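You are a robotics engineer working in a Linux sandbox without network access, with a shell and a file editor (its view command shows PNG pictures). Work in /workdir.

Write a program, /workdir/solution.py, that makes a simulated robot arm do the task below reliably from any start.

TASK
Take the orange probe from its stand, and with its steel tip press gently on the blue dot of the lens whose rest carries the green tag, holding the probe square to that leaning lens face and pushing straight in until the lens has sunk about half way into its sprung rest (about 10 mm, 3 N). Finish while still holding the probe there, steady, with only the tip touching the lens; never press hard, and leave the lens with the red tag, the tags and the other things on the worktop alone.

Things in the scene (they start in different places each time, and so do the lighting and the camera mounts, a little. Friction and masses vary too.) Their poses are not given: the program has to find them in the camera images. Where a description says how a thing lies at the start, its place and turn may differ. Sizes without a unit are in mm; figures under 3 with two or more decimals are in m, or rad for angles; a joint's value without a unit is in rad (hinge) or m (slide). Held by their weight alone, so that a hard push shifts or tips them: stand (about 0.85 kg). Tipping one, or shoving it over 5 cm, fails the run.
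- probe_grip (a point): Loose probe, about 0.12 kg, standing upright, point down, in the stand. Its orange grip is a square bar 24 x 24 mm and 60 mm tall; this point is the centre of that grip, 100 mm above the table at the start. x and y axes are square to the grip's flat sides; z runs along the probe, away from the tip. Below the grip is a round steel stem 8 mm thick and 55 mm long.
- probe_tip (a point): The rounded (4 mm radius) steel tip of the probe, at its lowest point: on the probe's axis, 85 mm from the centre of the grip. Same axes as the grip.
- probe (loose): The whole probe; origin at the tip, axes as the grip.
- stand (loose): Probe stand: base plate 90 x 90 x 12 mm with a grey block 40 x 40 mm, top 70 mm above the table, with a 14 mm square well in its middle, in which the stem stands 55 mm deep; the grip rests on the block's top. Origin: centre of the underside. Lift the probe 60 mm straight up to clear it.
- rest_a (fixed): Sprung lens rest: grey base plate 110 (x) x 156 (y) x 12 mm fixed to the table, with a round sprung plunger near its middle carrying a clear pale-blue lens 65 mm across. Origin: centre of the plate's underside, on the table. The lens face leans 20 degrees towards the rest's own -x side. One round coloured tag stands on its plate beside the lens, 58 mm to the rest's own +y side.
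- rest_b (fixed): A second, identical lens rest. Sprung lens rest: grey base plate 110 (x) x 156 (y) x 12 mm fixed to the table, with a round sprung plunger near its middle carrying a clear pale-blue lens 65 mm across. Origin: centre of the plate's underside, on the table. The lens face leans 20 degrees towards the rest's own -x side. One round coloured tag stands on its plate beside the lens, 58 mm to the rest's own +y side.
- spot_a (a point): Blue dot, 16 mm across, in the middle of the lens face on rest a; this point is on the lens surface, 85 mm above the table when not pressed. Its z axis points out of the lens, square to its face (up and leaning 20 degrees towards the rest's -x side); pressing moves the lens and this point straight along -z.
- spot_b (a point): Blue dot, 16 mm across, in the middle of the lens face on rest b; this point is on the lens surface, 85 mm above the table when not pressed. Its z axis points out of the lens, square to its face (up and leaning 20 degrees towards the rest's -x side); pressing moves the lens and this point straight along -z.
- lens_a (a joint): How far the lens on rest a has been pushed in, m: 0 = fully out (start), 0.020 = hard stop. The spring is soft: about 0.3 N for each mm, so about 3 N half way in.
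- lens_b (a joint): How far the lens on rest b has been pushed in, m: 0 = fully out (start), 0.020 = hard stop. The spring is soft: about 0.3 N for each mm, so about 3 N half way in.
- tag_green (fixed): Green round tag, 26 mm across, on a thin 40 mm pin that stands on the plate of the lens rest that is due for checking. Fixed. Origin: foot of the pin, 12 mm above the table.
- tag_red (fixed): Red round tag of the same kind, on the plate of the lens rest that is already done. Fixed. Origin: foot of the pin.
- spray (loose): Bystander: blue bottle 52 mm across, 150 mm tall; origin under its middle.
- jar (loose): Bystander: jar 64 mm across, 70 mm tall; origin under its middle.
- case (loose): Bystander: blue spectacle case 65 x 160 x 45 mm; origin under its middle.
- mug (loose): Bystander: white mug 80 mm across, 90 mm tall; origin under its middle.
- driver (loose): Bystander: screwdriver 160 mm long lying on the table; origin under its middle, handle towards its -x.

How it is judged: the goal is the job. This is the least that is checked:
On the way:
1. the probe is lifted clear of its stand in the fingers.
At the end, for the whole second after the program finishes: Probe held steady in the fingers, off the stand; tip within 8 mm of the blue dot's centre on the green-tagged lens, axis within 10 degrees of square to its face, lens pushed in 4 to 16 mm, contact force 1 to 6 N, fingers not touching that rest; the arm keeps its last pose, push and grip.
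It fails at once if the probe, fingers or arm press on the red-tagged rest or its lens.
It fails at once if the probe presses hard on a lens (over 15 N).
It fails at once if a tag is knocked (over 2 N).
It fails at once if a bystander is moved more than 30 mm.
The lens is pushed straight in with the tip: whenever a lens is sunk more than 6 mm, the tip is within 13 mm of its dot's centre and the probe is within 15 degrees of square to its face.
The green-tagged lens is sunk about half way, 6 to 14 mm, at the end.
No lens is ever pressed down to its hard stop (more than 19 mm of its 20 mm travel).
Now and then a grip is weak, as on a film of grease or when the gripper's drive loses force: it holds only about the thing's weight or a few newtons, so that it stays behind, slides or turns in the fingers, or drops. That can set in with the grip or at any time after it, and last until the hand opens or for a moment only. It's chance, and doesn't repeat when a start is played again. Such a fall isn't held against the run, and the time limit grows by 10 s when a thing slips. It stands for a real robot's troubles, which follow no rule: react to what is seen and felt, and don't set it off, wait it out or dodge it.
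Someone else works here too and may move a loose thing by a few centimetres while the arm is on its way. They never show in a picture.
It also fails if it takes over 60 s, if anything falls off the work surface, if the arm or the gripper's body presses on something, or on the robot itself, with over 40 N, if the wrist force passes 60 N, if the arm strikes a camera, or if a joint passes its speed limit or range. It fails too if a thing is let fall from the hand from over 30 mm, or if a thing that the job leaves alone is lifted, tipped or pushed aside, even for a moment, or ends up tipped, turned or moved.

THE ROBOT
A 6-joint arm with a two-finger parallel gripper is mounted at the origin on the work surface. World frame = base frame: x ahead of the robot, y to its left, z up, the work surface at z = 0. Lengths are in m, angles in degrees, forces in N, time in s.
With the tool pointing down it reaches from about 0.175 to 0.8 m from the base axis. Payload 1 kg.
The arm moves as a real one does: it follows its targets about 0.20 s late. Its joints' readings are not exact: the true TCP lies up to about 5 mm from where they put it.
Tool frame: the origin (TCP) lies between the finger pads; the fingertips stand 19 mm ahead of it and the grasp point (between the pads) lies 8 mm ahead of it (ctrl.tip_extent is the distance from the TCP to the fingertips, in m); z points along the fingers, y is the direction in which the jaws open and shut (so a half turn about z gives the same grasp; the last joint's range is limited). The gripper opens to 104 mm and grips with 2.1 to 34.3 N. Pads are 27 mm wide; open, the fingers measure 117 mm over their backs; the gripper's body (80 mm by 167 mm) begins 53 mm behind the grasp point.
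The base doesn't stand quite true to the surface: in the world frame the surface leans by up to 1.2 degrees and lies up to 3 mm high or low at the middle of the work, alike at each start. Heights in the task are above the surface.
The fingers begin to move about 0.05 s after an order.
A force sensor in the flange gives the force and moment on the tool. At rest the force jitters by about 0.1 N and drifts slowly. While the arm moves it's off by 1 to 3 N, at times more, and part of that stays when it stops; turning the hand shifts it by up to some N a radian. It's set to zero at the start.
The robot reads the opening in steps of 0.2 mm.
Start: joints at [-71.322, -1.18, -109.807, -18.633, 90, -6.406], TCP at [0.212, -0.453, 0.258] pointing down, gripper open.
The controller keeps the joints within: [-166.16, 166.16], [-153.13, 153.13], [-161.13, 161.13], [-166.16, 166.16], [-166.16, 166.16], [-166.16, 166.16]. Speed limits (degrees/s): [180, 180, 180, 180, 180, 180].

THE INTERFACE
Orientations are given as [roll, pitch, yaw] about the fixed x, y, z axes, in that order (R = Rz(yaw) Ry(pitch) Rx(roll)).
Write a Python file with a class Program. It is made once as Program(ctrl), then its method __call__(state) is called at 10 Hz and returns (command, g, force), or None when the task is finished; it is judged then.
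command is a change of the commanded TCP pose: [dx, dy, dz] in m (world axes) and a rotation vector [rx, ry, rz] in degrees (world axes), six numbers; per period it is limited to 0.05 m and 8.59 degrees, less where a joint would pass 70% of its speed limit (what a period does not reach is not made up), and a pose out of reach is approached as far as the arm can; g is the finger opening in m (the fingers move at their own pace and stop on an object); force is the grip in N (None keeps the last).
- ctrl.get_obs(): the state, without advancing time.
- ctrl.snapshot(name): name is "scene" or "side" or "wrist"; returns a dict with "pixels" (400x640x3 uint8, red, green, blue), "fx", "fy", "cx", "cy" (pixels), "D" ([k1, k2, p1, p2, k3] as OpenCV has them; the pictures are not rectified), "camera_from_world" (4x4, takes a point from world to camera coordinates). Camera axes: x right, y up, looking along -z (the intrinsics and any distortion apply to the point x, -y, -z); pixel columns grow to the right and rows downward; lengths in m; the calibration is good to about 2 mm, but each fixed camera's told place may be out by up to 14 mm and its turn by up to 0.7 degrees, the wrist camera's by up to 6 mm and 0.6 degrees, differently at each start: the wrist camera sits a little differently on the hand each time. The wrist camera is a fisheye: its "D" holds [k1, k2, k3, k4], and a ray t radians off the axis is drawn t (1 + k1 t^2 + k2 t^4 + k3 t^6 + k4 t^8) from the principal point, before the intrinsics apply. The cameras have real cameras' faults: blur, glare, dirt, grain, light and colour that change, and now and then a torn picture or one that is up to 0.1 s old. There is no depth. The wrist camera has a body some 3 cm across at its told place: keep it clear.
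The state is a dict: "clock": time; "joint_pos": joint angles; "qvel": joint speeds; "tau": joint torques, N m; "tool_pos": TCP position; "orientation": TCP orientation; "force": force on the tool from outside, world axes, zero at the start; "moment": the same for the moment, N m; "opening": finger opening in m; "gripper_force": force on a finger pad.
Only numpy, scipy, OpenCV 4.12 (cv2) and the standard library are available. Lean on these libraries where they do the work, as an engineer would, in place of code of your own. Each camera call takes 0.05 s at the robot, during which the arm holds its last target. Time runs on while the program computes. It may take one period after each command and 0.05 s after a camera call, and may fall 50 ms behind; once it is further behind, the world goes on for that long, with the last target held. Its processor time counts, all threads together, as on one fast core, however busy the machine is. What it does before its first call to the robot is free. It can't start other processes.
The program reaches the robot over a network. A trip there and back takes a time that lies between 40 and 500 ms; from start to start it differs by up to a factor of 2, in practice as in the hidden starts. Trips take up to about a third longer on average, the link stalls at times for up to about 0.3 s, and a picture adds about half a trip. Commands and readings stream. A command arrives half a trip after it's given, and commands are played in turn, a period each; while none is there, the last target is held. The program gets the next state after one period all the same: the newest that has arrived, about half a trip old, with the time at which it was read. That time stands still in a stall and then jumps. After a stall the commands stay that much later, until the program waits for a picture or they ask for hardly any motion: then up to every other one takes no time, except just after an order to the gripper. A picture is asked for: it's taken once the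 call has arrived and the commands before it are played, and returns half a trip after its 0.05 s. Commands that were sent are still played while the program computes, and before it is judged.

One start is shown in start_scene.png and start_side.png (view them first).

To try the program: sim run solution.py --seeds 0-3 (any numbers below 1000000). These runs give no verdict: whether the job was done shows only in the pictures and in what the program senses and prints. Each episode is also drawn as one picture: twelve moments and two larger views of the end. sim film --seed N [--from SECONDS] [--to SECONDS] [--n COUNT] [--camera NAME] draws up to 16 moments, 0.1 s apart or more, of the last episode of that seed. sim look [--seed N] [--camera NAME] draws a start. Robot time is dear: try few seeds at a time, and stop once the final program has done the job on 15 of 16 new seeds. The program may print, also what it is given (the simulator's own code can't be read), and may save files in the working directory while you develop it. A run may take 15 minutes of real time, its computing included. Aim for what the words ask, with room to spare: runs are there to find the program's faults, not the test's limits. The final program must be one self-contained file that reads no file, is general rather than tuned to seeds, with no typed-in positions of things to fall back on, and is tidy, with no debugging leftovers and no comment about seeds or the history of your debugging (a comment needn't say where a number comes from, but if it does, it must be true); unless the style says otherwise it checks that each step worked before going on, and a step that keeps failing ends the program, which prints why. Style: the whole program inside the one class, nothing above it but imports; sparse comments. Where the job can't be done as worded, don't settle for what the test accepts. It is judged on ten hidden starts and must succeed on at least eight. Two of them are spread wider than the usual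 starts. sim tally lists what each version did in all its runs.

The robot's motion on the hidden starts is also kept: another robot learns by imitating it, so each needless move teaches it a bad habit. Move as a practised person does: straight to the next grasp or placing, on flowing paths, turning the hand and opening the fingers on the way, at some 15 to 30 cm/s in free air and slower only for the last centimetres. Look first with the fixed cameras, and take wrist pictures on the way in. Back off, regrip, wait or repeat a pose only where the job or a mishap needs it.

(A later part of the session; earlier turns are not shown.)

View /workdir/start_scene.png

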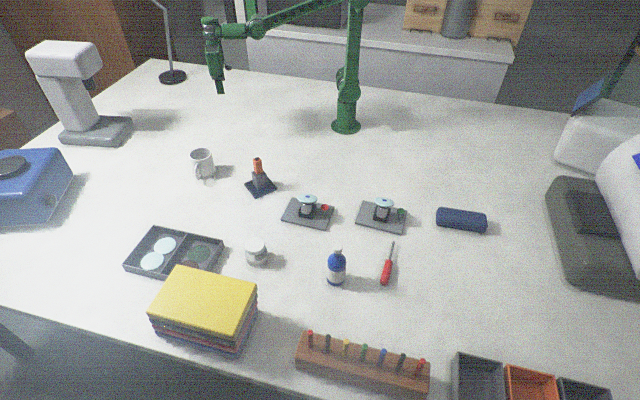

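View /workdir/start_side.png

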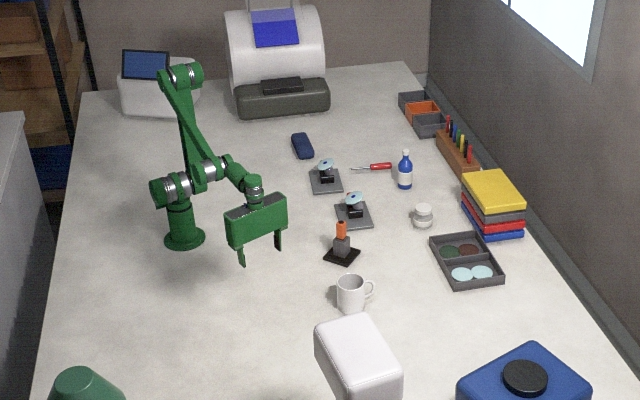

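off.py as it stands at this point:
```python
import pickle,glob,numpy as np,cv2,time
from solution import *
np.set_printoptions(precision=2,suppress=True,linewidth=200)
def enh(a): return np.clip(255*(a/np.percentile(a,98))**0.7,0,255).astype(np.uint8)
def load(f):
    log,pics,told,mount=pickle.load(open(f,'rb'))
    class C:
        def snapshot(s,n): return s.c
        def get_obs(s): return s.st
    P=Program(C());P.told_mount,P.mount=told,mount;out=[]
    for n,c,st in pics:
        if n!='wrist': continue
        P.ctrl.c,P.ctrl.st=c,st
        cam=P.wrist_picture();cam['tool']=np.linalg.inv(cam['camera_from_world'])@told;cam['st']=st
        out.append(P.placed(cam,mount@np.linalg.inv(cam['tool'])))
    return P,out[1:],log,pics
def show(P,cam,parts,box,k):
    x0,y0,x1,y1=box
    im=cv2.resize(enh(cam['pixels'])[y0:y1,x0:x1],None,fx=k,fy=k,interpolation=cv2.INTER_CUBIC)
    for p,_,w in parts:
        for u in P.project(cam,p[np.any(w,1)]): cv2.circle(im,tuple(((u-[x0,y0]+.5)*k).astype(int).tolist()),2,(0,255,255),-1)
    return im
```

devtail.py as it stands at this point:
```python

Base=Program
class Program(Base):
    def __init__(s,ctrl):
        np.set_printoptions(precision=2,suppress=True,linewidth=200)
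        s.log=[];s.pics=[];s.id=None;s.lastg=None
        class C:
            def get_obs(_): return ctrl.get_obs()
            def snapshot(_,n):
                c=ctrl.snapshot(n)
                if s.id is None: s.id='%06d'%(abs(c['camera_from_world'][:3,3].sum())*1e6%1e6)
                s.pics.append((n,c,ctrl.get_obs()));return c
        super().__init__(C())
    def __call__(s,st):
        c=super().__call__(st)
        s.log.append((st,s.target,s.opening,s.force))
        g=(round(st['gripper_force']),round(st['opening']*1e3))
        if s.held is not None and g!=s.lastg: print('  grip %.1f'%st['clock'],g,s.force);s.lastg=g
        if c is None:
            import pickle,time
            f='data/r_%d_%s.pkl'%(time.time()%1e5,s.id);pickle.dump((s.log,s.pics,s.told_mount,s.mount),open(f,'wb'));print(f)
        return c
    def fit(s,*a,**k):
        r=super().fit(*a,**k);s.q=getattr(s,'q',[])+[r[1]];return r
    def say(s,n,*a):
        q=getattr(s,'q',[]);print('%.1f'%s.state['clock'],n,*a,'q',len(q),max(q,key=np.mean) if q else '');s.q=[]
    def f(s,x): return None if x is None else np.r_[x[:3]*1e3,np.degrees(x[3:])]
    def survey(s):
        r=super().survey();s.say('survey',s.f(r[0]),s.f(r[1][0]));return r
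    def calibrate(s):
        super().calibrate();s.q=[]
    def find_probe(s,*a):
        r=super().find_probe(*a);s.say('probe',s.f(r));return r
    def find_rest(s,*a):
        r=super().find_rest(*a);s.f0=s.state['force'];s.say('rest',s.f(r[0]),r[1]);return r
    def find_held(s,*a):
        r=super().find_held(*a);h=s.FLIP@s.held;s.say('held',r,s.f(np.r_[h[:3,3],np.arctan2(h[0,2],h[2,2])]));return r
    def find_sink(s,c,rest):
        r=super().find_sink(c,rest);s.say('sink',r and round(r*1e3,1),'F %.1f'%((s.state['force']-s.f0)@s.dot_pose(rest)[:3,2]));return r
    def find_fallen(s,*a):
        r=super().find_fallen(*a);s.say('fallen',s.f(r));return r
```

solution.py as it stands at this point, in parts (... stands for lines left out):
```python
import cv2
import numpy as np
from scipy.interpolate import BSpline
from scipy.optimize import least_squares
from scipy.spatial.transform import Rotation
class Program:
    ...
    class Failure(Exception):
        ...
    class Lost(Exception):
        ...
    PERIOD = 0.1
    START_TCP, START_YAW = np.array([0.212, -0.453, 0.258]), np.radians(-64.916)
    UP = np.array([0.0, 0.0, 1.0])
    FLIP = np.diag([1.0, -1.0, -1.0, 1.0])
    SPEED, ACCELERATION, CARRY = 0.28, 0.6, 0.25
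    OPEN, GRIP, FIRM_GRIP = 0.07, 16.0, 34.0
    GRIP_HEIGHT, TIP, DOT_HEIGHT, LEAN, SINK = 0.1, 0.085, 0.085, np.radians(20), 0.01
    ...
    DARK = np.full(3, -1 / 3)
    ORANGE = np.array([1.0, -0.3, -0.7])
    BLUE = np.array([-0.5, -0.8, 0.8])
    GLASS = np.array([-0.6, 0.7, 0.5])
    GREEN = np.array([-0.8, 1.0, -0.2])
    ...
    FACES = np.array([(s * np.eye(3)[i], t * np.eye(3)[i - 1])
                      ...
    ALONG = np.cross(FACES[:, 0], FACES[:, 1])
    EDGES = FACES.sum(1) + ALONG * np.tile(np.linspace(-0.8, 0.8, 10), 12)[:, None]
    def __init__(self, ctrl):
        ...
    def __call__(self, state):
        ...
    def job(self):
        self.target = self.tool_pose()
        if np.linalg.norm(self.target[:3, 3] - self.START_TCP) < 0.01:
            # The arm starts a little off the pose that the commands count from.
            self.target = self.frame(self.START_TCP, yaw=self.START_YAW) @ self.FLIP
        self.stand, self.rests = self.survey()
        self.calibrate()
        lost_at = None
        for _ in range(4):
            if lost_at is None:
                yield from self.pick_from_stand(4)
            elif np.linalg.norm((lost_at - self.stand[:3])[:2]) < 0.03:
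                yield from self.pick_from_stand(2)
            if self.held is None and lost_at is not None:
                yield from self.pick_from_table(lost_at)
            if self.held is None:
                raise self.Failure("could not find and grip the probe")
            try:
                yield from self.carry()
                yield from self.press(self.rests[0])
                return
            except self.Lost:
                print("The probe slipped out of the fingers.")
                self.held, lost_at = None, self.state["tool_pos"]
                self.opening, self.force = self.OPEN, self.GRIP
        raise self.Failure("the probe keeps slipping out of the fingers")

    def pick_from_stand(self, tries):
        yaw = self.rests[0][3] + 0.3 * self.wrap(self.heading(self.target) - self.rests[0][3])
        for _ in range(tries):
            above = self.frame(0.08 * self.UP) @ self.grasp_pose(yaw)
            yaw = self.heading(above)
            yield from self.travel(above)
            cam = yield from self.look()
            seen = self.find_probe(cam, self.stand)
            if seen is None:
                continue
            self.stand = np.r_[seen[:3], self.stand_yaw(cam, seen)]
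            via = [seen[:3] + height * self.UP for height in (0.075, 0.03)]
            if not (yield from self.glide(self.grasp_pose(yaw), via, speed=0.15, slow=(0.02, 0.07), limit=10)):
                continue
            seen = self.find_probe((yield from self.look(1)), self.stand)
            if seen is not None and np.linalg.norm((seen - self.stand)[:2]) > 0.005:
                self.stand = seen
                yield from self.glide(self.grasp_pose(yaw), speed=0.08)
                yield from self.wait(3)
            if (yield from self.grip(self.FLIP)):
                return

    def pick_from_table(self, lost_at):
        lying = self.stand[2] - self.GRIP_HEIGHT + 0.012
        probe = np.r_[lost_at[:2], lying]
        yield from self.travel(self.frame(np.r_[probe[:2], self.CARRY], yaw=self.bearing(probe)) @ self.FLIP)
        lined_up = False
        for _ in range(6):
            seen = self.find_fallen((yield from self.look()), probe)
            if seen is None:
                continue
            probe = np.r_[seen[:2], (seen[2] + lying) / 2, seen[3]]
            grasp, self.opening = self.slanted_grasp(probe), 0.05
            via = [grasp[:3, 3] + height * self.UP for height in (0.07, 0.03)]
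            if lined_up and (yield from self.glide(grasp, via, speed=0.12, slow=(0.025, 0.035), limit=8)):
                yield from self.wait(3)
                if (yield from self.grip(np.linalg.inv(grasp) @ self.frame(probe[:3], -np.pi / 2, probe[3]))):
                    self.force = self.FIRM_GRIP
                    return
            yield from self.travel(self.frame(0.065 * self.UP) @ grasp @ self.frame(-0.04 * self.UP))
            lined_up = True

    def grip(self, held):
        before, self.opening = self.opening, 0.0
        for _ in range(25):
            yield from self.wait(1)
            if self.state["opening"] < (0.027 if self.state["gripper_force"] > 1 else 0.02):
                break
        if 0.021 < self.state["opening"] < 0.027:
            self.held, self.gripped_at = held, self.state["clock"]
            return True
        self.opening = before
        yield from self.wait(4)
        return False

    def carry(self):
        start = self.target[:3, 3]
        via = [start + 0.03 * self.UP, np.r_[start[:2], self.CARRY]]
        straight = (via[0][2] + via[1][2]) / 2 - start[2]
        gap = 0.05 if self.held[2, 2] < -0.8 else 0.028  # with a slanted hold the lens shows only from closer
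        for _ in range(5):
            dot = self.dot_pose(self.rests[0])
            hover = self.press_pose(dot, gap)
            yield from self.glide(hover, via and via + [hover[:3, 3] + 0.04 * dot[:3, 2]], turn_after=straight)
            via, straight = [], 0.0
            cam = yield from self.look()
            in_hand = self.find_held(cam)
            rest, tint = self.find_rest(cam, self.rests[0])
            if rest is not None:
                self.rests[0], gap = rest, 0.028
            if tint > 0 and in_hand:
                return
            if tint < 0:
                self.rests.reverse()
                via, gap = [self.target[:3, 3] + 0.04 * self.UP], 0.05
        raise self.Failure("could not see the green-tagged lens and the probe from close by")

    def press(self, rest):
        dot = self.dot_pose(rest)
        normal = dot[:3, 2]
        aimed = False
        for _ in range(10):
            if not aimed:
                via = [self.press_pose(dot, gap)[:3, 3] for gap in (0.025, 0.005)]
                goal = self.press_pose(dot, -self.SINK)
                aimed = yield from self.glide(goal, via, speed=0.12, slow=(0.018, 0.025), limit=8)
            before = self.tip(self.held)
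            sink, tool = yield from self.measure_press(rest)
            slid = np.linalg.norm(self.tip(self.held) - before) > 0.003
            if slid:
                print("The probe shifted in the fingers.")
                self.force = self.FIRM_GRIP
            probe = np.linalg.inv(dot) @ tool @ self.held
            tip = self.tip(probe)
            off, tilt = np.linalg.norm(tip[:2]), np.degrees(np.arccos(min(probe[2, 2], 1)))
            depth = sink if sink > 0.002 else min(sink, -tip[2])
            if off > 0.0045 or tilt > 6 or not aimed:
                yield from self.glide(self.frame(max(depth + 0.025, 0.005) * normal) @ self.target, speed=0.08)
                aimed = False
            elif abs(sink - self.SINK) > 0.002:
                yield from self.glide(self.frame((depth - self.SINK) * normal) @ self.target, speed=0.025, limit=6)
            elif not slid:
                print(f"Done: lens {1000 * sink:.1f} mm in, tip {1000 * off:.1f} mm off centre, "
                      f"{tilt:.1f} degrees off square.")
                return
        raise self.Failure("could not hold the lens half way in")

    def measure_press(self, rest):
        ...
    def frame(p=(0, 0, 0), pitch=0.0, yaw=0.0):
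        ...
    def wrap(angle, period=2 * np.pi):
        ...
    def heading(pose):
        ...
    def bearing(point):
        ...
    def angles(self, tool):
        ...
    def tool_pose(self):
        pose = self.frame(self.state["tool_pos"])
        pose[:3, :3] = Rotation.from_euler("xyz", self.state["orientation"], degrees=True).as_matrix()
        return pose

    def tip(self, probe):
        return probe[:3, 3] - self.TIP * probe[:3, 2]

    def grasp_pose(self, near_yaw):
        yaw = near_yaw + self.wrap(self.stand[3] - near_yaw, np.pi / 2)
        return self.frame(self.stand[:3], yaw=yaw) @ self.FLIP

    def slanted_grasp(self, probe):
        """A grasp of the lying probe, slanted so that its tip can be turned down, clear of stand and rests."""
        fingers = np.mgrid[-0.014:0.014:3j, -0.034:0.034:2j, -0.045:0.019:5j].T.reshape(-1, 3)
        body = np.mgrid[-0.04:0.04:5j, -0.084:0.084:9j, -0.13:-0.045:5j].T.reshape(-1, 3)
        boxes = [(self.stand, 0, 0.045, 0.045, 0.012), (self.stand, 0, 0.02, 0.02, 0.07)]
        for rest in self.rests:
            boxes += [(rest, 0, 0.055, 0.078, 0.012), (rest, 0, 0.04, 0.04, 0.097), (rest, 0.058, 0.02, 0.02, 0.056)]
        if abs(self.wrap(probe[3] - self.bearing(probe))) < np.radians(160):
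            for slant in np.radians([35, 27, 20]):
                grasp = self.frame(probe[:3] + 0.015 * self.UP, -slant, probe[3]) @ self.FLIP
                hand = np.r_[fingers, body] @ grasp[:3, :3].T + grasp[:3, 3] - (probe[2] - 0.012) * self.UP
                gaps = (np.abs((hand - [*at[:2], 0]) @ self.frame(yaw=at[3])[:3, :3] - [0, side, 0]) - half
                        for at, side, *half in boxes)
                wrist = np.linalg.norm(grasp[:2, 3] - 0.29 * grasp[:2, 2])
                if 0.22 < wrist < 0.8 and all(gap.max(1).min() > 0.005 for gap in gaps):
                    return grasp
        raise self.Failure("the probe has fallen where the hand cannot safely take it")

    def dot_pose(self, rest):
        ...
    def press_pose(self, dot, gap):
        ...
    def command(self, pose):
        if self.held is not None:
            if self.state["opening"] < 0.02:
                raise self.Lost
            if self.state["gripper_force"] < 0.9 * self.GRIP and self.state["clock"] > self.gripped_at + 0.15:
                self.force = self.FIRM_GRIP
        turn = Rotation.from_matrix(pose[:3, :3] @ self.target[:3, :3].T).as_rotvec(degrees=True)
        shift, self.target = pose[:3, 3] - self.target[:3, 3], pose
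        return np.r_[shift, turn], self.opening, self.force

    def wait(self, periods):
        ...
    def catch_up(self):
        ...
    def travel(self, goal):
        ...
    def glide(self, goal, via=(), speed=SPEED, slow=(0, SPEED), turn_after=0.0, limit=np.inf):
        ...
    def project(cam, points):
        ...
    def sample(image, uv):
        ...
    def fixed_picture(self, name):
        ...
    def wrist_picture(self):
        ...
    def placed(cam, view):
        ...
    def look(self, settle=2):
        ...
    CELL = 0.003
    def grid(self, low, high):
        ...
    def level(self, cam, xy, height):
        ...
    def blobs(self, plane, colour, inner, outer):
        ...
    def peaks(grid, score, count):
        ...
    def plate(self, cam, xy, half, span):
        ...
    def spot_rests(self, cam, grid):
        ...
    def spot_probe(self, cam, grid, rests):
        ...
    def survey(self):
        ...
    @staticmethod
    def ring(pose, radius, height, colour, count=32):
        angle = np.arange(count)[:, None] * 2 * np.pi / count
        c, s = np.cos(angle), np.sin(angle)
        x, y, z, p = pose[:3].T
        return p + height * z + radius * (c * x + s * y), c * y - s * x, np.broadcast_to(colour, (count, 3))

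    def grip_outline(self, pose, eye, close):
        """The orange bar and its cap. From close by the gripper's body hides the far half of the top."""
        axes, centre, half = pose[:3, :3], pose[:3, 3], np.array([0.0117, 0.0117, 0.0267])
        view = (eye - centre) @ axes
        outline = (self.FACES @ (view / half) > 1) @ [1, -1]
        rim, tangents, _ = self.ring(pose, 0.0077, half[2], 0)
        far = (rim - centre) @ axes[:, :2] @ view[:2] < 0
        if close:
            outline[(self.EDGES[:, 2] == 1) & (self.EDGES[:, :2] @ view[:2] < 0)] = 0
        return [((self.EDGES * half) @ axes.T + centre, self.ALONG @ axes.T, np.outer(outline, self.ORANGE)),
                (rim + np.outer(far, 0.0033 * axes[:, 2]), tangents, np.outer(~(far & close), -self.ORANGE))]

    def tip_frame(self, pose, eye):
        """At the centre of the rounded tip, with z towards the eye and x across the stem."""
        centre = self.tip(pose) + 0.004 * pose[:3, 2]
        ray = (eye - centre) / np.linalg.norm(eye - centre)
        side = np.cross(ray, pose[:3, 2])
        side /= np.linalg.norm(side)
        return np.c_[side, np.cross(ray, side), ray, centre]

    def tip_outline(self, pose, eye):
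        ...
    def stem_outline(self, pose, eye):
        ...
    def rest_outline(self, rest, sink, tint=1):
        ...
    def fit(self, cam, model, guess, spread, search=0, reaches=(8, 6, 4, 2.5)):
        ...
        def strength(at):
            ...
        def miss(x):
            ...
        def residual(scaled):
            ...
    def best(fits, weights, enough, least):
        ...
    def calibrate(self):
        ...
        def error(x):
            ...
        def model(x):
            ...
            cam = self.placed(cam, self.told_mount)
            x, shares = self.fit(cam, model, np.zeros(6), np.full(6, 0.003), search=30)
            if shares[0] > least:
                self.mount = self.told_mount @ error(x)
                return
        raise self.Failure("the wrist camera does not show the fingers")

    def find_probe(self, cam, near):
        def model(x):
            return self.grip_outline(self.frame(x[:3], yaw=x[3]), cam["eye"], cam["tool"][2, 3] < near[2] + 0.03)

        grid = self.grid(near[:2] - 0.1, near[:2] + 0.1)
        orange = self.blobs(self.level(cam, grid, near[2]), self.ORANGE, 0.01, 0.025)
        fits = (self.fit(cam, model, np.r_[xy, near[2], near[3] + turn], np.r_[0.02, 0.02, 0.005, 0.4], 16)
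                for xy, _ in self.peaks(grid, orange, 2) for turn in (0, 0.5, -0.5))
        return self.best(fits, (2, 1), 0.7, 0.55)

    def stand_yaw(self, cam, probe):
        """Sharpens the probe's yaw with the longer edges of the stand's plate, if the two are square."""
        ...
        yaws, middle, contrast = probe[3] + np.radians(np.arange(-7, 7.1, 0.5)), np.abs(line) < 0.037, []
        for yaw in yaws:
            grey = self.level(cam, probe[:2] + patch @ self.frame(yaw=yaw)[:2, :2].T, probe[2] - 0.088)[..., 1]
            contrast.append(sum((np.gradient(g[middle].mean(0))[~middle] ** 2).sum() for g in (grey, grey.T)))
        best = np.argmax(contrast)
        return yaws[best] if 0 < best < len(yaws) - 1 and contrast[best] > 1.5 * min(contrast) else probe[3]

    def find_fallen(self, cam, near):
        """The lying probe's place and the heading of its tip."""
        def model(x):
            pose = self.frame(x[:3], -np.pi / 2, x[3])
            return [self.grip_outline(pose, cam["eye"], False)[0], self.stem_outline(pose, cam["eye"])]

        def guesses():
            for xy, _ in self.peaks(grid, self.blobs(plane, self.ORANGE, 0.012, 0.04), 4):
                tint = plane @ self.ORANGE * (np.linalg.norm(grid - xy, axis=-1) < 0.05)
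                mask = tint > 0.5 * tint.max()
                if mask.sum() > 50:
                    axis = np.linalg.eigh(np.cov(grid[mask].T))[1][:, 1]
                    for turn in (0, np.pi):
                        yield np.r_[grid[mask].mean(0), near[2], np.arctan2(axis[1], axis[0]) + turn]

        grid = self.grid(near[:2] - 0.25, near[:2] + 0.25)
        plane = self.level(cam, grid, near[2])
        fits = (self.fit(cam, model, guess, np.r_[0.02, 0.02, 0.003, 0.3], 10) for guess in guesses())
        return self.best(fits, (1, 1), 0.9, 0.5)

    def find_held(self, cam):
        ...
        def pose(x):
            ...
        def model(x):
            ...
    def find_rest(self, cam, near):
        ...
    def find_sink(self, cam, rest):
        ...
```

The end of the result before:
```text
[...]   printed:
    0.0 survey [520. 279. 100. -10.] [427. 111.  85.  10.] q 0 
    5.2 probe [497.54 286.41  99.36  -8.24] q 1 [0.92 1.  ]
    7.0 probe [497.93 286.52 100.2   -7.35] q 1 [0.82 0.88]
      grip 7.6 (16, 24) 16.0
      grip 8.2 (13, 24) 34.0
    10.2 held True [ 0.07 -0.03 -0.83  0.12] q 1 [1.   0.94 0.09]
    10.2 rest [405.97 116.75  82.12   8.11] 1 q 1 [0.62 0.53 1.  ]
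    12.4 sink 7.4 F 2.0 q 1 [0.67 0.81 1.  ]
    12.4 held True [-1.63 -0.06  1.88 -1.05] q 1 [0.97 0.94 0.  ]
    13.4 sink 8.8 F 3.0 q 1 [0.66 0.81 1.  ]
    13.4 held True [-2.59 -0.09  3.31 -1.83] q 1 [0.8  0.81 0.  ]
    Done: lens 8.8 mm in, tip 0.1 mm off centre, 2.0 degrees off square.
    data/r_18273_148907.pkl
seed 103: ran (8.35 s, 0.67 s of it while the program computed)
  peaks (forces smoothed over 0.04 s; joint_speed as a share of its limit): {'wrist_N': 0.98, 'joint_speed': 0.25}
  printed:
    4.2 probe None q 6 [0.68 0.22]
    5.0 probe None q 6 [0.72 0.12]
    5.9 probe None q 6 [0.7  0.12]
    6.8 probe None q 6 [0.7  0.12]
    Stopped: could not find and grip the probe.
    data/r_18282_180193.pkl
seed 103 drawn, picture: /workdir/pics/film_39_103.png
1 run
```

```bash
cd /workdir; cat > t10.py <<'E'
from off import *
P,c,log,_=load('data/r_18273_148907.pkl');Q,d,_,_=load('data/r_18282_180193.pkl')
z=lambda k:cv2.resize(enh(c[k]['pixels'])[130:397,210:423],(640,800),interpolation=cv2.INTER_CUBIC)
cv2.imwrite('a.png',np.vstack([np.hstack([z(2),z(3),z(4)]),np.hstack([enh(d[0]['pixels']),enh(c[0]['pixels']),enh(c[1]['pixels'])])])[...,::-1])
for st,T,g,f in log:
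    if st['clock']>10.9: print('%.2f'%st['clock'],st['tool_pos']*1e3,st['force']@T[:3,:3],st['moment']@T[:3,:3],st['opening'],st['gripper_force'])
E
python3 t10.py; sim film --seed 107 --from 12.4 --to 14.9 --n 6 --camera wrist
```

View /workdir/a.png

```text
10.94 [376.13 106.19 198.12] [ 2.44 -2.72  0.58] [-0.03 -0.28  0.05] 0.024034 12.85489171743393
11.03 [373.94 109.33 191.47] [ 1.6  -3.51  0.53] [ 0.01 -0.23  0.05] 0.024034 12.85509243607521
11.13 [372.86 111.06 182.86] [ 1.63 -2.8   0.71] [-0.02 -0.3   0.06] 0.024034 12.85477101802826
11.24 [373.19 112.08 175.07] [ 2.02 -2.13  1.51] [-0.02 -0.26  0.04] 0.024034 12.854766994714737
11.34 [374.08 112.42 170.61] [ 2.1  -2.53  0.94] [-0.04 -0.27  0.04] 0.024034 12.854813039302826
11.43 [374.97 112.58 167.8 ] [ 1.7  -2.53  0.47] [-0.06 -0.28  0.04] 0.024034 12.854790687561035
11.54 [375.94 112.72 165.02] [ 2.28 -2.74 -0.63] [-0.09 -0.33  0.02] 0.024034 12.854740172624588
11.62 [376.57 112.81 163.22] [ 2.72 -2.65 -0.09] [-0.07 -0.29  0.02] 0.024034 12.854780405759811
11.74 [377.67 112.97 160.41] [ 2.1  -3.1  -0.26] [-0.06 -0.32  0.05] 0.024034 12.8549163043499
11.83 [378.54 113.13 158.49] [ 1.18 -1.82 -0.73] [-0.   -0.29  0.01] 0.024034 12.854831367731094
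12.45 [380.21 113.33 153.  ] [ 1.19 -2.96 -1.9 ] [ 0.04 -0.28  0.05] 0.024034 12.85479560494423
12.57 [380.19 113.33 152.95] [ 1.26 -2.7  -1.6 ] [ 0.04 -0.27  0.05] 0.024034 12.854801416397095
12.65 [380.19 113.32 152.93] [ 1.4  -2.84 -1.82] [ 0.03 -0.27  0.06] 0.024034 12.85487025976181
12.77 [380.2  113.29 152.91] [ 1.49 -2.59 -1.62] [ 0.03 -0.28  0.03] 0.024034 12.854849696159363
12.88 [380.37 113.31 152.48] [ 2.01 -2.65 -1.44] [ 0.04 -0.27  0.02] 0.024034 12.854852825403214
picture: /workdir/pics/part_0_107.png
```

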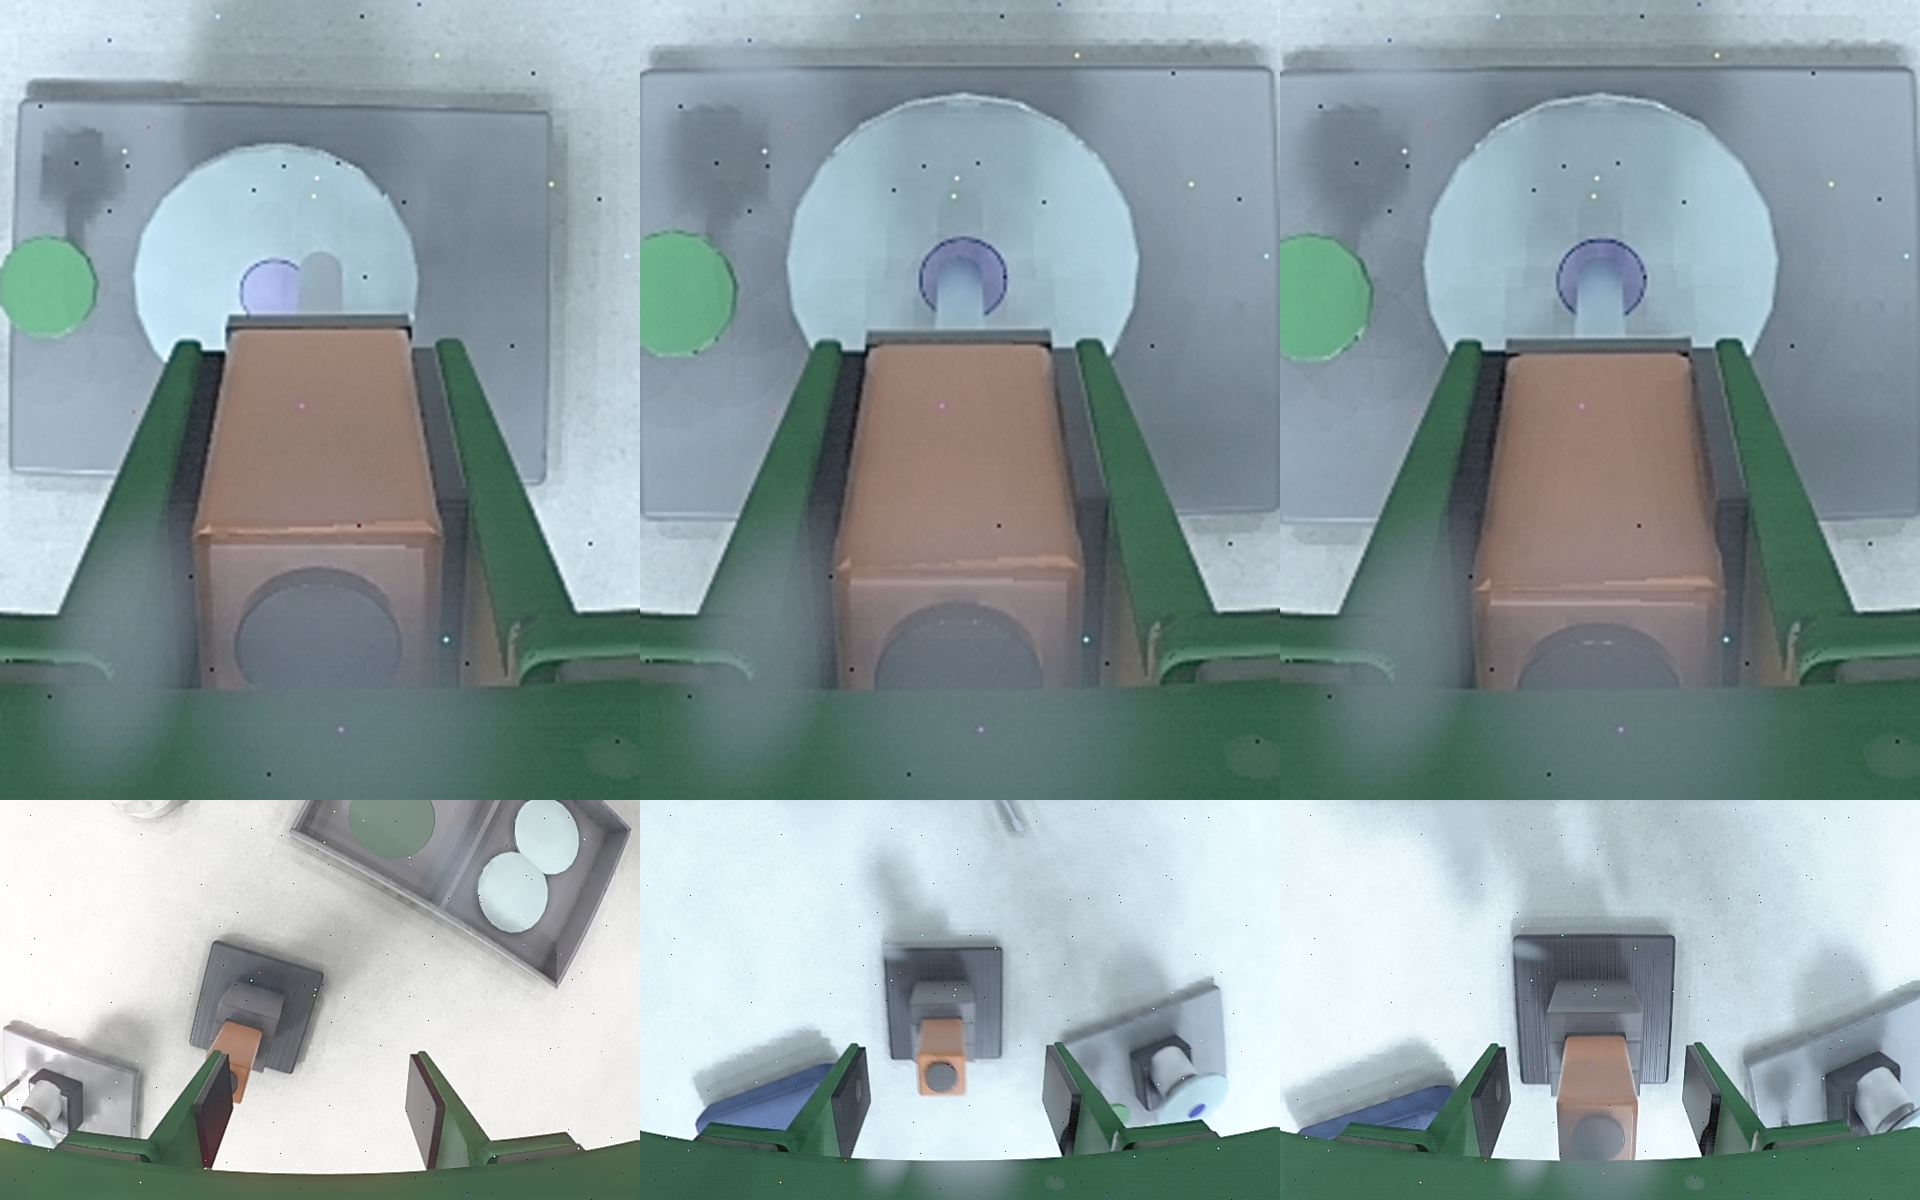

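```bash
cd /workdir; python3 - <<'E'
s=open('solution.py').read()
def rep(a,b):
    global s
    assert a in s,a
    s=s.replace(a,b)
def between(a,b,new):
    global s
    i=s.index(a);j=s.index(b,i);s=s[:i]+new+s[j:]
between('        lost_at = None','    def pick_from_table','''        yield from self.pick_from_stand(4)
        for _ in range(4):
            if self.held is None:
                raise self.Failure("could not find and grip the probe")
            try:
                yield from self.carry()
                if (yield from self.press(self.rests[0])):
                    return
                print("The probe keeps sliding in the fingers: gripping it anew in its stand.")
                yield from self.regrip()
            except self.Lost:
                print("The probe slipped out of the fingers.")
                yield from self.retrieve()
        raise self.Failure("the probe keeps slipping")

    def pick_from_stand(self, tries):
        yaw = self.rests[0][3] + 0.3 * self.wrap(self.heading(self.target) - self.rests[0][3])
        for _ in range(tries):
            above = self.frame(0.08 * self.UP) @ self.standing_pose(yaw) @ self.FLIP
            yaw = self.heading(above)
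            yield from self.travel(above)
            cam = yield from self.look()
            seen = self.find_probe(cam, self.stand)
            if seen is None:
                # A finger may hide part of the grip: look again from over what shows.
                for xy in self.orange_spots(cam, self.stand)[:1]:
                    self.stand = np.r_[xy, self.stand[2:]]
                continue
            self.stand = np.r_[seen[:3], self.stand_yaw(cam, seen)]
            if (yield from self.take([seen[:3] + height * self.UP for height in (0.075, 0.03)])):
                return

    def take(self, via=()):
        grasp = self.standing_pose(self.heading(self.target)) @ self.FLIP
        if not (yield from self.glide(grasp, via, speed=0.15, slow=(0.02, 0.07), limit=10)):
            return False
        seen = self.find_probe((yield from self.look(1)), self.stand)
        if seen is not None and np.linalg.norm((seen - self.stand)[:2]) > 0.005:
            self.stand = seen
            yield from self.glide(self.standing_pose(self.heading(grasp)) @ self.FLIP, speed=0.08)
            yield from self.wait(3)
        return (yield from self.grip(self.FLIP))

''')
# move the table pick-up below the main steps
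i=s.index('    def pick_from_table');j=s.index('    def grip(self');table=s[i:j];s=s[:i]+s[j:]
rep('    # Poses\n','''    # Mishaps

    def regrip(self):
        def raised(height):
            return self.frame(height * self.UP) @ self.standing_pose(yaw) @ np.linalg.inv(self.held)

        yaw = self.heading(self.target)
        normal, here = self.dot_pose(self.rests[0])[:3, 2], self.target[:3, 3]
        via = [here + 0.02 * normal, here + 0.1 * normal, raised(0.15)[:3, 3]]
        for _ in range(3):
            yield from self.glide(raised(0.085), via, speed=0.2, turn_after=0.04 if via else 0.0)
            via = []
            cam = yield from self.look()
            if not (self.find_held(cam) and self.find_stand(cam)):
                continue
            before = self.tip(self.held)
            entered = yield from self.glide(raised(0.045), [raised(0.07)[:3, 3]], speed=0.05, limit=6)
            if entered and self.find_held((yield from self.look())):
                if np.linalg.norm(self.tip(self.held) - before) < 0.005:
                    if (yield from self.glide(raised(0.005), speed=0.04, limit=6)):
                        break
        else:
            raise self.Failure("could not put the probe back in its stand")
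        yield from self.wait(2)
        self.release()
        yield from self.wait(3)
        if not (yield from self.take()):
            yield from self.pick_from_stand(3)

    def retrieve(self):
        lost_at, stand = self.state["tool_pos"], self.stand
        self.release()
        if np.linalg.norm(lost_at[:2] - stand[:2]) < 0.03:
            yield from self.pick_from_stand(2)
        if self.held is None:
            self.stand = stand
            yield from self.pick_from_table(lost_at)

'''+table+'    # Poses\n')
rep('''    def carry(self):''','''    def release(self):
        self.held, self.opening, self.force = None, self.OPEN, self.GRIP

    def weak_grip(self):
        return self.state["gripper_force"] < 0.9 * self.GRIP and self.state["clock"] > self.gripped_at + 0.15

    def carry(self):''')
rep('''            if self.state["gripper_force"] < 0.9 * self.GRIP and self.state["clock"] > self.gripped_at + 0.15:
''','''            if self.weak_grip():
''')
between('    def grasp_pose','    def slanted_grasp','''    def standing_pose(self, near_yaw):
        return self.frame(self.stand[:3], yaw=near_yaw + self.wrap(self.stand[3] - near_yaw, np.pi / 2))

''')
rep('''    def press(self, rest):
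''','''    def press(self, rest):
        """True once the lens is held half way in, False if the grip cannot bear the push."""
''')
rep('''        aimed = False
        for _ in range(10):''','''        aimed, slips = False, 0
        for _ in range(10):''')
between('            before = self.tip(self.held)\n            sink','            probe = np.linalg.inv(dot)','''            before = self.held
            sink, tool = yield from self.measure_press(rest)
            slid = np.linalg.norm((self.held - before)[:3, 3]) > (0.001 if slips or self.weak_grip() else 0.0025)
            if slid:
                slips, self.force = slips + 1, self.FIRM_GRIP
                if slips > 2 or slips == 2 and self.weak_grip():
                    return False
''')
between('    def grip_outline','    def tip_frame','''    def box(self, pose, half, eye, colour):
        axes, centre = pose[:3, :3], pose[:3, 3]
        outline = (self.FACES @ ((eye - centre) @ axes / half) > 1) @ [1, -1]
        return (self.EDGES * half) @ axes.T + centre, self.ALONG @ axes.T, np.outer(outline, colour)

    def grip_outline(self, pose, eye, close):
        """The orange bar and its cap. From close by the gripper's body hides the far half of the top."""
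        axes, centre = pose[:3, :3], pose[:3, 3]
        view = (eye - centre) @ axes[:, :2]
        bar = self.box(pose, (0.0117, 0.0117, 0.0267), eye, self.ORANGE)
        if close:
            bar[2][(self.EDGES[:, 2] == 1) & (self.EDGES[:, :2] @ view < 0)] = 0
        rim, tangents, _ = self.ring(pose, 0.0077, 0.0267, 0)
        far = (rim - centre) @ axes[:, :2] @ view < 0
        return [bar, (rim + np.outer(far, 0.0033 * axes[:, 2]), tangents, np.outer(~(far & close), -self.ORANGE))]

''')
rep('''        grid = self.grid(near[:2] - 0.1, near[:2] + 0.1)
        orange = self.blobs(self.level(cam, grid, near[2]), self.ORANGE, 0.01, 0.025)
''','')
rep('for xy, _ in self.peaks(grid, orange, 2) for turn','for xy in self.orange_spots(cam, near) for turn')
rep('''    def find_probe(self''','''    def orange_spots(self, cam, near):
        grid = self.grid(near[:2] - 0.1, near[:2] + 0.1)
        orange = self.blobs(self.level(cam, grid, near[2]), self.ORANGE, 0.01, 0.025)
        return [xy for xy, strength in self.peaks(grid, orange, 2) if strength > 0.02]

    def find_probe(self''')
rep('''    def find_fallen(self''','''    def find_stand(self, cam):
        """Checks that the empty stand is where it was, and follows it if it has been moved."""
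        def model(x):
            plate, well = (self.frame(np.r_[x[:2], self.stand[2] + z], yaw=x[2]) for z in (-0.094, -0.03))
            parts = (self.box(plate, (0.045, 0.045, 0.006), cam["eye"], self.DARK),
                     self.box(well, (0.007, 0.007, 1e-4), cam["eye"], self.DARK))
            return [[a[self.ALONG[:, 2] == 0] for a in part] for part in parts]

        x, shares = self.fit(cam, model, self.stand[[0, 1, 3]], np.r_[0.03, 0.03, 0.1], 70)
        if shares.mean() > 0.25 and np.linalg.norm(x[:2] - self.stand[:2]) > 0.007:
            self.stand[[0, 1, 3]] = x
        return shares.mean() > 0.25

    def find_fallen(self''')
open('solution.py','w').write(s)
E
cat >> devtail.py <<'E'
    def find_stand(s,*a):
        r=super().find_stand(*a);s.say('stand',r,s.f(s.stand),s.lastx*1e3);return r
E
sed -i 's/r=super().fit(\*a,\*\*k);/r=super().fit(*a,**k);s.lastx=r[0];/' devtail.py
cat > weak.py <<'E'
    fake=2
    def weak_grip(s): return s.fake>=0 and s.fake<2 or Base.weak_grip(s)
    def measure_press(s,rest):
        r=yield from Base.measure_press(s,rest)
        if s.fake>0: s.held=s.held@s.frame((0,0,.003*(3-s.fake)))
        s.fake-=1
        return r
    def release(s): s.fake=-1;Base.release(s)
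E
cat > move.py <<'E'
    def survey(s):
        p,r=Base.survey(s);return p+[.03,-.035,0,.3],r
E
cat solution.py devtail.py > dev.py; cat dev.py weak.py > inj_weak.py; cat dev.py move.py > inj_move.py
sim run inj_move.py --seeds 103; sim run inj_weak.py --seeds 107-109
```

```text
seed 103: ran (58.88 s, 1.87 s of it while the program computed)
  peaks (forces smoothed over 0.04 s; joint_speed as a share of its limit): {'wrist_N': 2.49, 'joint_speed': 0.36}
  printed:
    4.2 probe None q 3 [0.7  0.22]
    5.5 probe [ 625.32 -255.26   89.09   11.34] q 1 [0.77 0.97]
    7.2 probe [ 626.92 -255.27   92.81   12.88] q 1 [0.72 1.  ]
      grip 7.7 (2, 25) 16.0
      grip 7.8 (16, 24) 16.0
    10.2 held True [ 0.32 -0.27  1.29 -0.23] q 1 [0.9  0.81 0.36]
    10.2 rest [ 455.31 -119.1    78.09   12.17] 1 q 1 [0.78 1.   1.  ]
    12.5 sink 9.3 F 2.4 q 1 [0.67 0.84 1.  ]
    12.5 held True [ 0.19 -0.26  1.09 -0.32] q 1 [0.85 0.75 0.36]
    Done: lens 9.3 mm in, tip 0.3 mm off centre, 0.2 degrees off square.
    The probe keeps sliding in the fingers: gripping it anew in its stand.
    15.2 held True [ 0.01 -0.12  0.49 -0.1 ] q 4 [0.9  0.56 0.  ]
    15.2 stand True [ 625.32 -255.26   89.09    9.84] [ 625.9  -253.45  154.19] q 1 [0.42 1.  ]
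    16.9 held True [-0.01 -0.2   0.6  -0.25] q 1 [0.82 0.69 0.  ]
    19.4 probe [ 625.86 -256.57   90.05   13.09] q 1 [0.8  0.69]
    22.4 held True [ 0.31 -0.24  1.82 -0.04] q 1 [0.88 0.69 0.18]
    22.4 rest [ 455.12 -119.04   77.74   12.12] 1 q 1 [1. 1. 1.]
    24.6 sink 10.2 F 2.2 q 1 [0.67 0.84 1.  ]
    24.6 held True [-0.26 -0.14  0.73 -0.52] q 1 [0.88 0.75 0.45]
    Done: lens 10.2 mm in, tip 0.5 mm off centre, 0.6 degrees off square.
    The probe keeps sliding in the fingers: gripping it anew in its stand.
    27.4 held True [ 0.09 -0.24  1.44  0.09] q 4 [0.82 0.62 0.  ]
    27.4 stand True [ 625.32 -255.26   89.09    9.84] [ 625.86 -253.46  188.06] q 1 [0.35 0.93]
    29.1 held True [ 0.04 -0.2   1.27 -0.02] q 1 [0.88 0.62 0.  ]
    31.5 probe [ 625.96 -256.03   90.88   11.15] q 6 [0.7  0.69]
    34.7 held True [-0.23 -0.25  0.88 -0.29] q 1 [0.88 0.75 0.27]
    34.7 rest [ 455.11 -119.03   77.93   12.1 ] 1 q 1 [1. 1. 1.]
    36.8 sink 9.3 F 2.1 q 1 [0.67 0.84 1.  ]
    36.8 held True [-0.26 -0.25  0.8  -0.35] q 1 [0.88 0.75 0.27]
    Done: lens 9.3 mm in, tip 0.4 mm off centre, 0.1 degrees off square.
    The probe keeps sliding in the fingers: gripping it anew in its stand.
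    39.8 held True [-0.2  -0.01 -0.8  -2.3 ] q 18 [0.45 0.75 0.45]
    39.8 stand True [ 625.32 -255.26   89.09    9.84] [ 625.84 -253.5   189.99] q 1 [0.33 0.95]
    41.9 held True [ 0.4  -0.51  3.12 -1.07] q 2 [0.88 0.75 0.  ]
    44.5 probe [ 625.   -255.83   90.74   11.46] q 6 [0.72 0.62]
    47.7 held True [-0.96 -0.36  1.24 -0.21] q 1 [0.9  0.69 0.18]
    47.7 rest [ 455.14 -119.07   77.76   12.28] 1 q 1 [0.94 1.   1.  ]
    49.8 sink 9.4 F 2.0 q 1 [0.69 0.81 1.  ]
    49.8 held True [-0.99 -0.34  1.18 -0.25] q 1 [0.85 0.69 0.18]
    Done: lens 9.4 mm in, tip 0.4 mm off centre, 0.1 degrees off square.
    The probe keeps sliding in the fingers: gripping it anew in its stand.
    52.7 held True [-1.33 -0.17  0.49 -0.28] q 1 [0.93 0.56 0.  ]
    52.7 stand True [ 625.32 -255.26   89.09    9.84] [ 625.82 -253.44  181.81] q 1 [0.45 1.  ]
    54.3 held True [-1.5  -0.12  0.09 -0.56] q 1 [0.9  0.56 0.  ]
    56.7 probe [ 625.98 -256.5    90.8    13.04] q 1 [0.85 0.62]
    Stopped: the probe keeps slipping.
    data/r_18378_180193.pkl
seed 103 drawn, picture: /workdir/pics/film_40_103.png
1 run
seed 107: ran (59.97 s, 1.49 s of it while the program computed)
  peaks (forces smoothed over 0.04 s; joint_speed as a share of its limit): {'wrist_N': 2.26, 'joint_speed': 0.32}
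  printed:
    0.0 survey [520. 279. 100. -10.] [427. 111.  85.  10.] q 0 
    5.2 probe [497.54 286.41  99.36  -8.24] q 1 [0.92 1.  ]
    7.0 probe [497.78 286.54  99.8   -7.32] q 1 [0.85 0.94]
      grip 7.6 (16, 24) 16.0
    10.2 held True [ 0.02 -0.12  0.37  0.03] q 1 [0.9  0.94 0.09]
    10.2 rest [406.07 116.77  81.71   8.26] 1 q 1 [0.62 0.5  1.  ]
    12.4 sink 9.3 F 2.7 q 1 [0.69 0.81 1.  ]
    12.4 held True [ 0.14 -0.2   0.6   0.14] q 1 [0.95 0.94 0.  ]
    13.2 sink 9.9 F 2.7 q 1 [0.69 0.81 1.  ]
    13.2 held True [ 0.04 -0.17  0.45  0.07] q 1 [0.97 0.94 0.  ]
    The probe keeps sliding in the fingers: gripping it anew in its stand.
      grip 13.4 (34, 24) 34.0
    16.0 held True [ 0.03 -0.17  0.29  0.24] q 1 [0.88 0.81 0.  ]
    16.0 stand True [497.54 286.41  99.36  -9.24] [ 498.37  287.33 -167.33] q 1 [0.25 0.97]
    17.6 held True [ 0.12 -0.23  0.44  0.21] q 1 [0.93 0.81 0.  ]
    20.0 probe [497.43 286.14  99.24  -7.16] q 1 [0.72 0.88]
      grip 20.7 (16, 24) 16.0
    23.2 held True [-0.04 -0.25  0.27  0.03] q 1 [0.93 0.88 0.  ]
    23.2 rest [405.79 116.39  81.18   7.97] 1 q 1 [0.86 1.   1.  ]
    25.5 sink 10.5 F 3.7 q 1 [0.66 0.81 1.  ]
    25.5 held True [ 0.06 -0.28  0.47  0.09] q 1 [0.95 1.   0.  ]
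    Done: lens 10.5 mm in, tip 0.4 mm off centre, 0.0 degrees off square.
    The probe keeps sliding in the fingers: gripping it anew in its stand.
    28.3 held True [-0.07 -0.18  0.13  0.29] q 18 [0.47 0.69 0.45]
    28.3 stand True [497.54 286.41  99.36  -9.24] [ 498.37  287.27 -161.77] q 1 [0.28 1.  ]
    30.5 held True [-0.06 -0.21  0.12  0.13] q 1 [0.85 0.69 0.  ]
    33.0 probe [498.12 286.62  99.91  -6.53] q 1 [0.8  0.88]
    36.2 held True [-0.09 -0.16  0.19  0.06] q 1 [0.95 0.94 0.  ]
    36.2 rest [405.79 116.66  81.65   8.  ] 1 q 1 [0.89 1.   1.  ]
    38.6 sink 9.0 F 2.8 q 1 [0.67 0.81 1.  ]
    38.6 held True [ 0.16 -0.21  0.7   0.18] q 1 [0.95 1.   0.  ]
    Done: lens 9.0 mm in, tip 0.5 mm off centre, 0.0 degrees off square.
    The probe keeps sliding in the fingers: gripping it anew in its stand.
    41.3 held True [-0.07 -0.13  0.15  0.33] q 1 [0.82 0.88 0.  ]
    41.3 stand True [497.54 286.41  99.36  -9.24] [ 498.34  287.37 -165.65] q 1 [0.25 1.  ]
    43.0 held True [-0.03 -0.2   0.19  0.16] q 1 [0.88 0.75 0.  ]
    45.4 probe [497.72 286.21  99.71  -7.16] q 1 [0.78 0.88]
    48.6 held True [-0.01 -0.21  0.39  0.11] q 1 [0.95 0.88 0.  ]
    48.6 rest [405.77 116.66  81.63   7.84] 1 q 1 [0.89 1.   0.97]
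    50.8 sink 10.4 F 2.8 q 1 [0.69 0.81 1.  ]
    50.8 held True [ 0.16 -0.24  0.68  0.23] q 1 [0.95 0.94 0.  ]
    Done: lens 10.4 mm in, tip 0.4 mm off centre, 0.0 degrees off square.
    The probe keeps sliding in the fingers: gripping it anew in its stand.
    53.5 held True [-0.02 -0.21  0.28  0.24] q 1 [0.85 0.88 0.  ]
    53.5 stand True [497.54 286.41  99.36  -9.24] [ 498.37  287.35 -165.78] q 1 [0.25 1.  ]
    55.3 held True [ 0.07 -0.27  0.41  0.19] q 1 [0.9  0.88 0.  ]
    57.7 probe [497.87 286.48  99.39  -7.33] q 1 [0.75 0.81]
    Stopped: the probe keeps slipping.
    data/r_18424_148907.pkl
seed 108: ran (54.38 s, 0.86 s of it while the program computed)
  peaks (forces smoothed over 0.04 s; joint_speed as a share of its limit): {'wrist_N': 2.09, 'joint_speed': 0.31}
  printed:
    0.0 survey [469. 231. 100. -10.] [532.  39.  85.  -5.] q 0 
    4.7 probe [482.67 225.66  99.84 -11.77] q 1 [0.88 1.  ]
    6.3 probe [482.54 225.67  99.53 -11.38] q 1 [0.95 1.  ]
      grip 6.8 (2, 25) 16.0
      grip 6.9 (16, 24) 16.0
    9.1 held True [-0.22 -0.3  -0.29  0.38] q 1 [1. 1. 0.]
    9.1 rest [549.87  39.84  80.37  -5.13] 1 q 1 [1. 1. 1.]
    11.3 sink 10.4 F 3.3 q 1 [0.69 0.84 1.  ]
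    11.3 held True [-0.46 -0.21 -0.83  0.13] q 1 [0.93 0.94 0.91]
    12.0 sink 10.8 F 3.7 q 1 [0.69 0.84 1.  ]
    12.0 held True [-0.52 -0.18 -0.91  0.09] q 1 [0.93 0.94 0.91]
    The probe keeps sliding in the fingers: gripping it anew in its stand.
      grip 11.6 (34, 24) 34.0
    14.5 held True [-0.16 -0.28 -0.15  0.37] q 1 [1. 1. 0.]
    14.5 stand True [482.67 225.66  99.84 -13.27] [ 483.68  226.2  -226.84] q 1 [0.38 1.  ]
    16.0 held True [-0.15 -0.29 -0.14  0.4 ] q 1 [1. 1. 0.]
    18.3 probe [483.47 225.73  99.63 -12.49] q 1 [0.93 1.  ]
      grip 18.9 (16, 24) 16.0
    21.2 held True [ 0.37 -0.2  -1.17  0.02] q 1 [0.9  0.94 0.55]
    21.2 rest [550.    39.8   80.75  -5.01] 1 q 1 [1. 1. 1.]
    23.2 sink 9.1 F 2.8 q 1 [0.7  0.84 1.  ]
    23.2 held True [ 0.49 -0.24 -0.88  0.15] q 1 [0.93 0.94 0.55]
    Done: lens 9.1 mm in, tip 0.3 mm off centre, 0.1 degrees off square.
    The probe keeps sliding in the fingers: gripping it anew in its stand.
    25.7 held True [ 0.83 -0.29 -0.26  0.4 ] q 1 [1. 1. 0.]
    25.7 stand True [482.67 225.66  99.84 -13.27] [ 483.6   226.23 -229.36] q 1 [0.42 1.  ]
    27.3 held True [ 0.73 -0.28 -0.41  0.4 ] q 1 [1.   0.94 0.  ]
    29.7 probe [483.61 225.8   99.24 -12.14] q 1 [0.88 0.94]
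    32.4 held True [ 1.27 -0.21 -0.51 -0.05] q 1 [0.95 1.   0.82]
    32.4 rest [550.08  39.82  80.58  -4.98] 1 q 1 [0.92 1.   1.  ]
    34.6 sink 9.5 F 2.4 q 1 [0.72 0.84 1.  ]
    34.6 held True [ 1.39 -0.22 -0.27  0.01] q 1 [0.97 0.94 0.82]
    Done: lens 9.5 mm in, tip 0.5 mm off centre, 0.0 degrees off square.
    The probe keeps sliding in the fingers: gripping it anew in its stand.
    37.1 held True [ 1.63 -0.33  0.3   0.27] q 1 [1. 1. 0.]
    37.1 stand True [482.67 225.66  99.84 -13.27] [ 483.61  226.3  -231.2 ] q 1 [0.38 1.  ]
    38.7 held True [ 1.46 -0.31  0.02  0.27] q 1 [1. 1. 0.]
    41.0 probe [482.83 225.67  99.26 -11.95] q 1 [0.95 0.94]
    43.9 held True [-0.14 -0.11 -1.09 -0.05] q 1 [0.97 1.   1.  ]
    43.9 rest [550.04  39.8   80.78  -4.95] 1 q 1 [1. 1. 1.]
    46.0 sink 8.9 F 2.3 q 1 [0.7  0.84 0.97]
    46.0 held True [ 0.02 -0.11 -0.79  0.07] q 1 [0.97 1.   1.  ]
    Done: lens 8.9 mm in, tip 0.5 mm off centre, 0.0 degrees off square.
    The probe keeps sliding in the fingers: gripping it anew in its stand.
    48.4 held True [ 0.34 -0.18  0.29  0.05] q 1 [1. 1. 0.]
    48.4 stand True [482.67 225.66  99.84 -13.27] [ 483.6   226.22 -228.82] q 1 [0.45 1.  ]
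    50.0 held True [ 0.29 -0.18  0.2   0.06] q 1 [1. 1. 0.]
    52.3 probe [482.63 224.18  98.52 -12.12] q 1 [0.93 1.  ]
    Stopped: the probe keeps slipping.
    data/r_18422_193345.pkl
seed 109: ran (60.87 s, 1.02 s of it while the program computed)
  peaks (forces smoothed over 0.04 s; joint_speed as a share of its limit): {'wrist_N': 2.81, 'joint_speed': 0.27}
  printed:
    0.0 survey [ 634. -165.  100.   25.] [445. 102.  85.  -5.] q 0 
    4.1 probe [ 619.75 -192.23   94.02   21.78] q 1 [0.67 0.97]
    5.7 probe [ 619.24 -191.12   92.69   22.32] q 1 [0.95 1.  ]
      grip 6.4 (16, 24) 16.0
    9.4 held True [-1.02 -0.15 -1.53  1.32] q 1 [1.   0.88 0.45]
    9.4 rest [436.11  83.25  80.02  -5.99] 1 q 1 [0.81 1.   0.97]
    11.6 sink 11.4 F 3.8 q 1 [0.67 0.81 1.  ]
    11.6 held True [-1.11 -0.14 -1.81  1.1 ] q 1 [1.   0.94 0.64]
    12.3 sink 12.1 F 3.7 q 1 [0.67 0.84 1.  ]
    12.3 held True [-1.29 -0.12 -2.2   0.95] q 1 [1.   0.94 0.64]
    The probe keeps sliding in the fingers: gripping it anew in its stand.
      grip 11.9 (34, 24) 34.0
    15.6 held True [-1.15 -0.1  -0.92  0.08] q 1 [0.95 0.88 0.  ]
    15.6 stand True [ 619.75 -192.23   94.02   21.28] [ 620.7  -189.39  376.89] q 1 [0.45 1.  ]
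    17.1 held True [-1.13 -0.09 -0.83  0.02] q 1 [1.   0.88 0.  ]
    19.4 probe [ 619.34 -193.93   94.39   26.41] q 1 [0.6 1. ]
      grip 20.0 (16, 24) 16.0
    22.9 held True [-1.2  -0.37 -1.67 -0.62] q 1 [0.97 0.81 0.55]
    22.9 rest [436.07  83.33  80.04  -5.91] 1 q 1 [0.86 1.   1.  ]
    25.1 sink 11.3 F 3.3 q 1 [0.67 0.84 1.  ]
    25.1 held True [-1.36 -0.35 -1.97 -0.59] q 1 [0.93 0.81 0.27]
    Done: lens 11.3 mm in, tip 0.4 mm off centre, 0.1 degrees off square.
    The probe keeps sliding in the fingers: gripping it anew in its stand.
    28.4 held True [-1.34 -0.35 -0.69 -1.81] q 1 [0.93 0.81 0.  ]
    28.4 stand True [ 619.75 -192.23   94.02   21.28] [ 620.63 -189.33  374.11] q 1 [0.25 0.97]
    30.0 held True [-1.4  -0.31 -0.77 -2.01] q 1 [0.95 0.81 0.  ]
    32.4 probe [ 619.78 -193.47   94.91   27.12] q 1 [0.57 1.  ]
    36.0 held True [-0.8  -0.43 -1.92 -0.71] q 1 [0.93 0.88 0.09]
    36.0 rest [436.04  83.32  80.06  -5.96] 1 q 1 [0.88 1.   0.97]
    38.0 sink 11.1 F 3.3 q 1 [0.69 0.84 1.  ]
    38.0 held True [-0.94 -0.38 -2.21 -0.77] q 1 [0.93 0.88 0.27]
    Done: lens 11.1 mm in, tip 0.4 mm off centre, 0.1 degrees off square.
    The probe keeps sliding in the fingers: gripping it anew in its stand.
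    41.6 held True [-0.78 -0.42 -0.64 -1.65] q 1 [0.97 0.75 0.  ]
    41.6 stand True [ 619.75 -192.23   94.02   21.28] [ 620.69 -189.33  373.92] q 1 [0.25 1.  ]
    43.3 held True [-0.85 -0.35 -0.76 -1.85] q 1 [0.97 0.81 0.  ]
    45.7 probe [ 619.26 -193.51   94.4    26.99] q 1 [0.62 1.  ]
    49.1 held True [-0.85 -0.42 -1.66 -0.6 ] q 1 [0.97 0.81 0.18]
    49.1 rest [436.04  83.33  80.11  -5.9 ] 1 q 1 [0.91 1.   1.  ]
    51.2 sink 11.2 F 3.7 q 1 [0.67 0.84 1.  ]
    51.2 held True [-0.95 -0.4  -1.82 -0.58] q 1 [0.97 0.81 0.27]
    Done: lens 11.2 mm in, tip 0.4 mm off centre, 0.1 degrees off square.
    The probe keeps sliding in the fingers: gripping it anew in its stand.
    54.5 held True [-0.88 -0.42 -0.57 -1.85] q 1 [0.93 0.75 0.  ]
    54.5 stand True [ 619.75 -192.23   94.02   21.28] [ 620.71 -189.28  373.84] q 1 [0.25 0.97]
    56.2 held True [-0.87 -0.39 -0.46 -1.91] q 1 [0.95 0.75 0.  ]
    58.7 probe [ 619.55 -193.     94.9    27.89] q 6 [0.5 1. ]
    Stopped: the probe keeps slipping.
    data/r_18427_174847.pkl
seed 107 drawn, picture: /workdir/pics/film_43_107.png
seed 108 drawn, picture: /workdir/pics/film_43_108.png
seed 109 drawn, picture: /workdir/pics/film_43_109.png
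3 run
```

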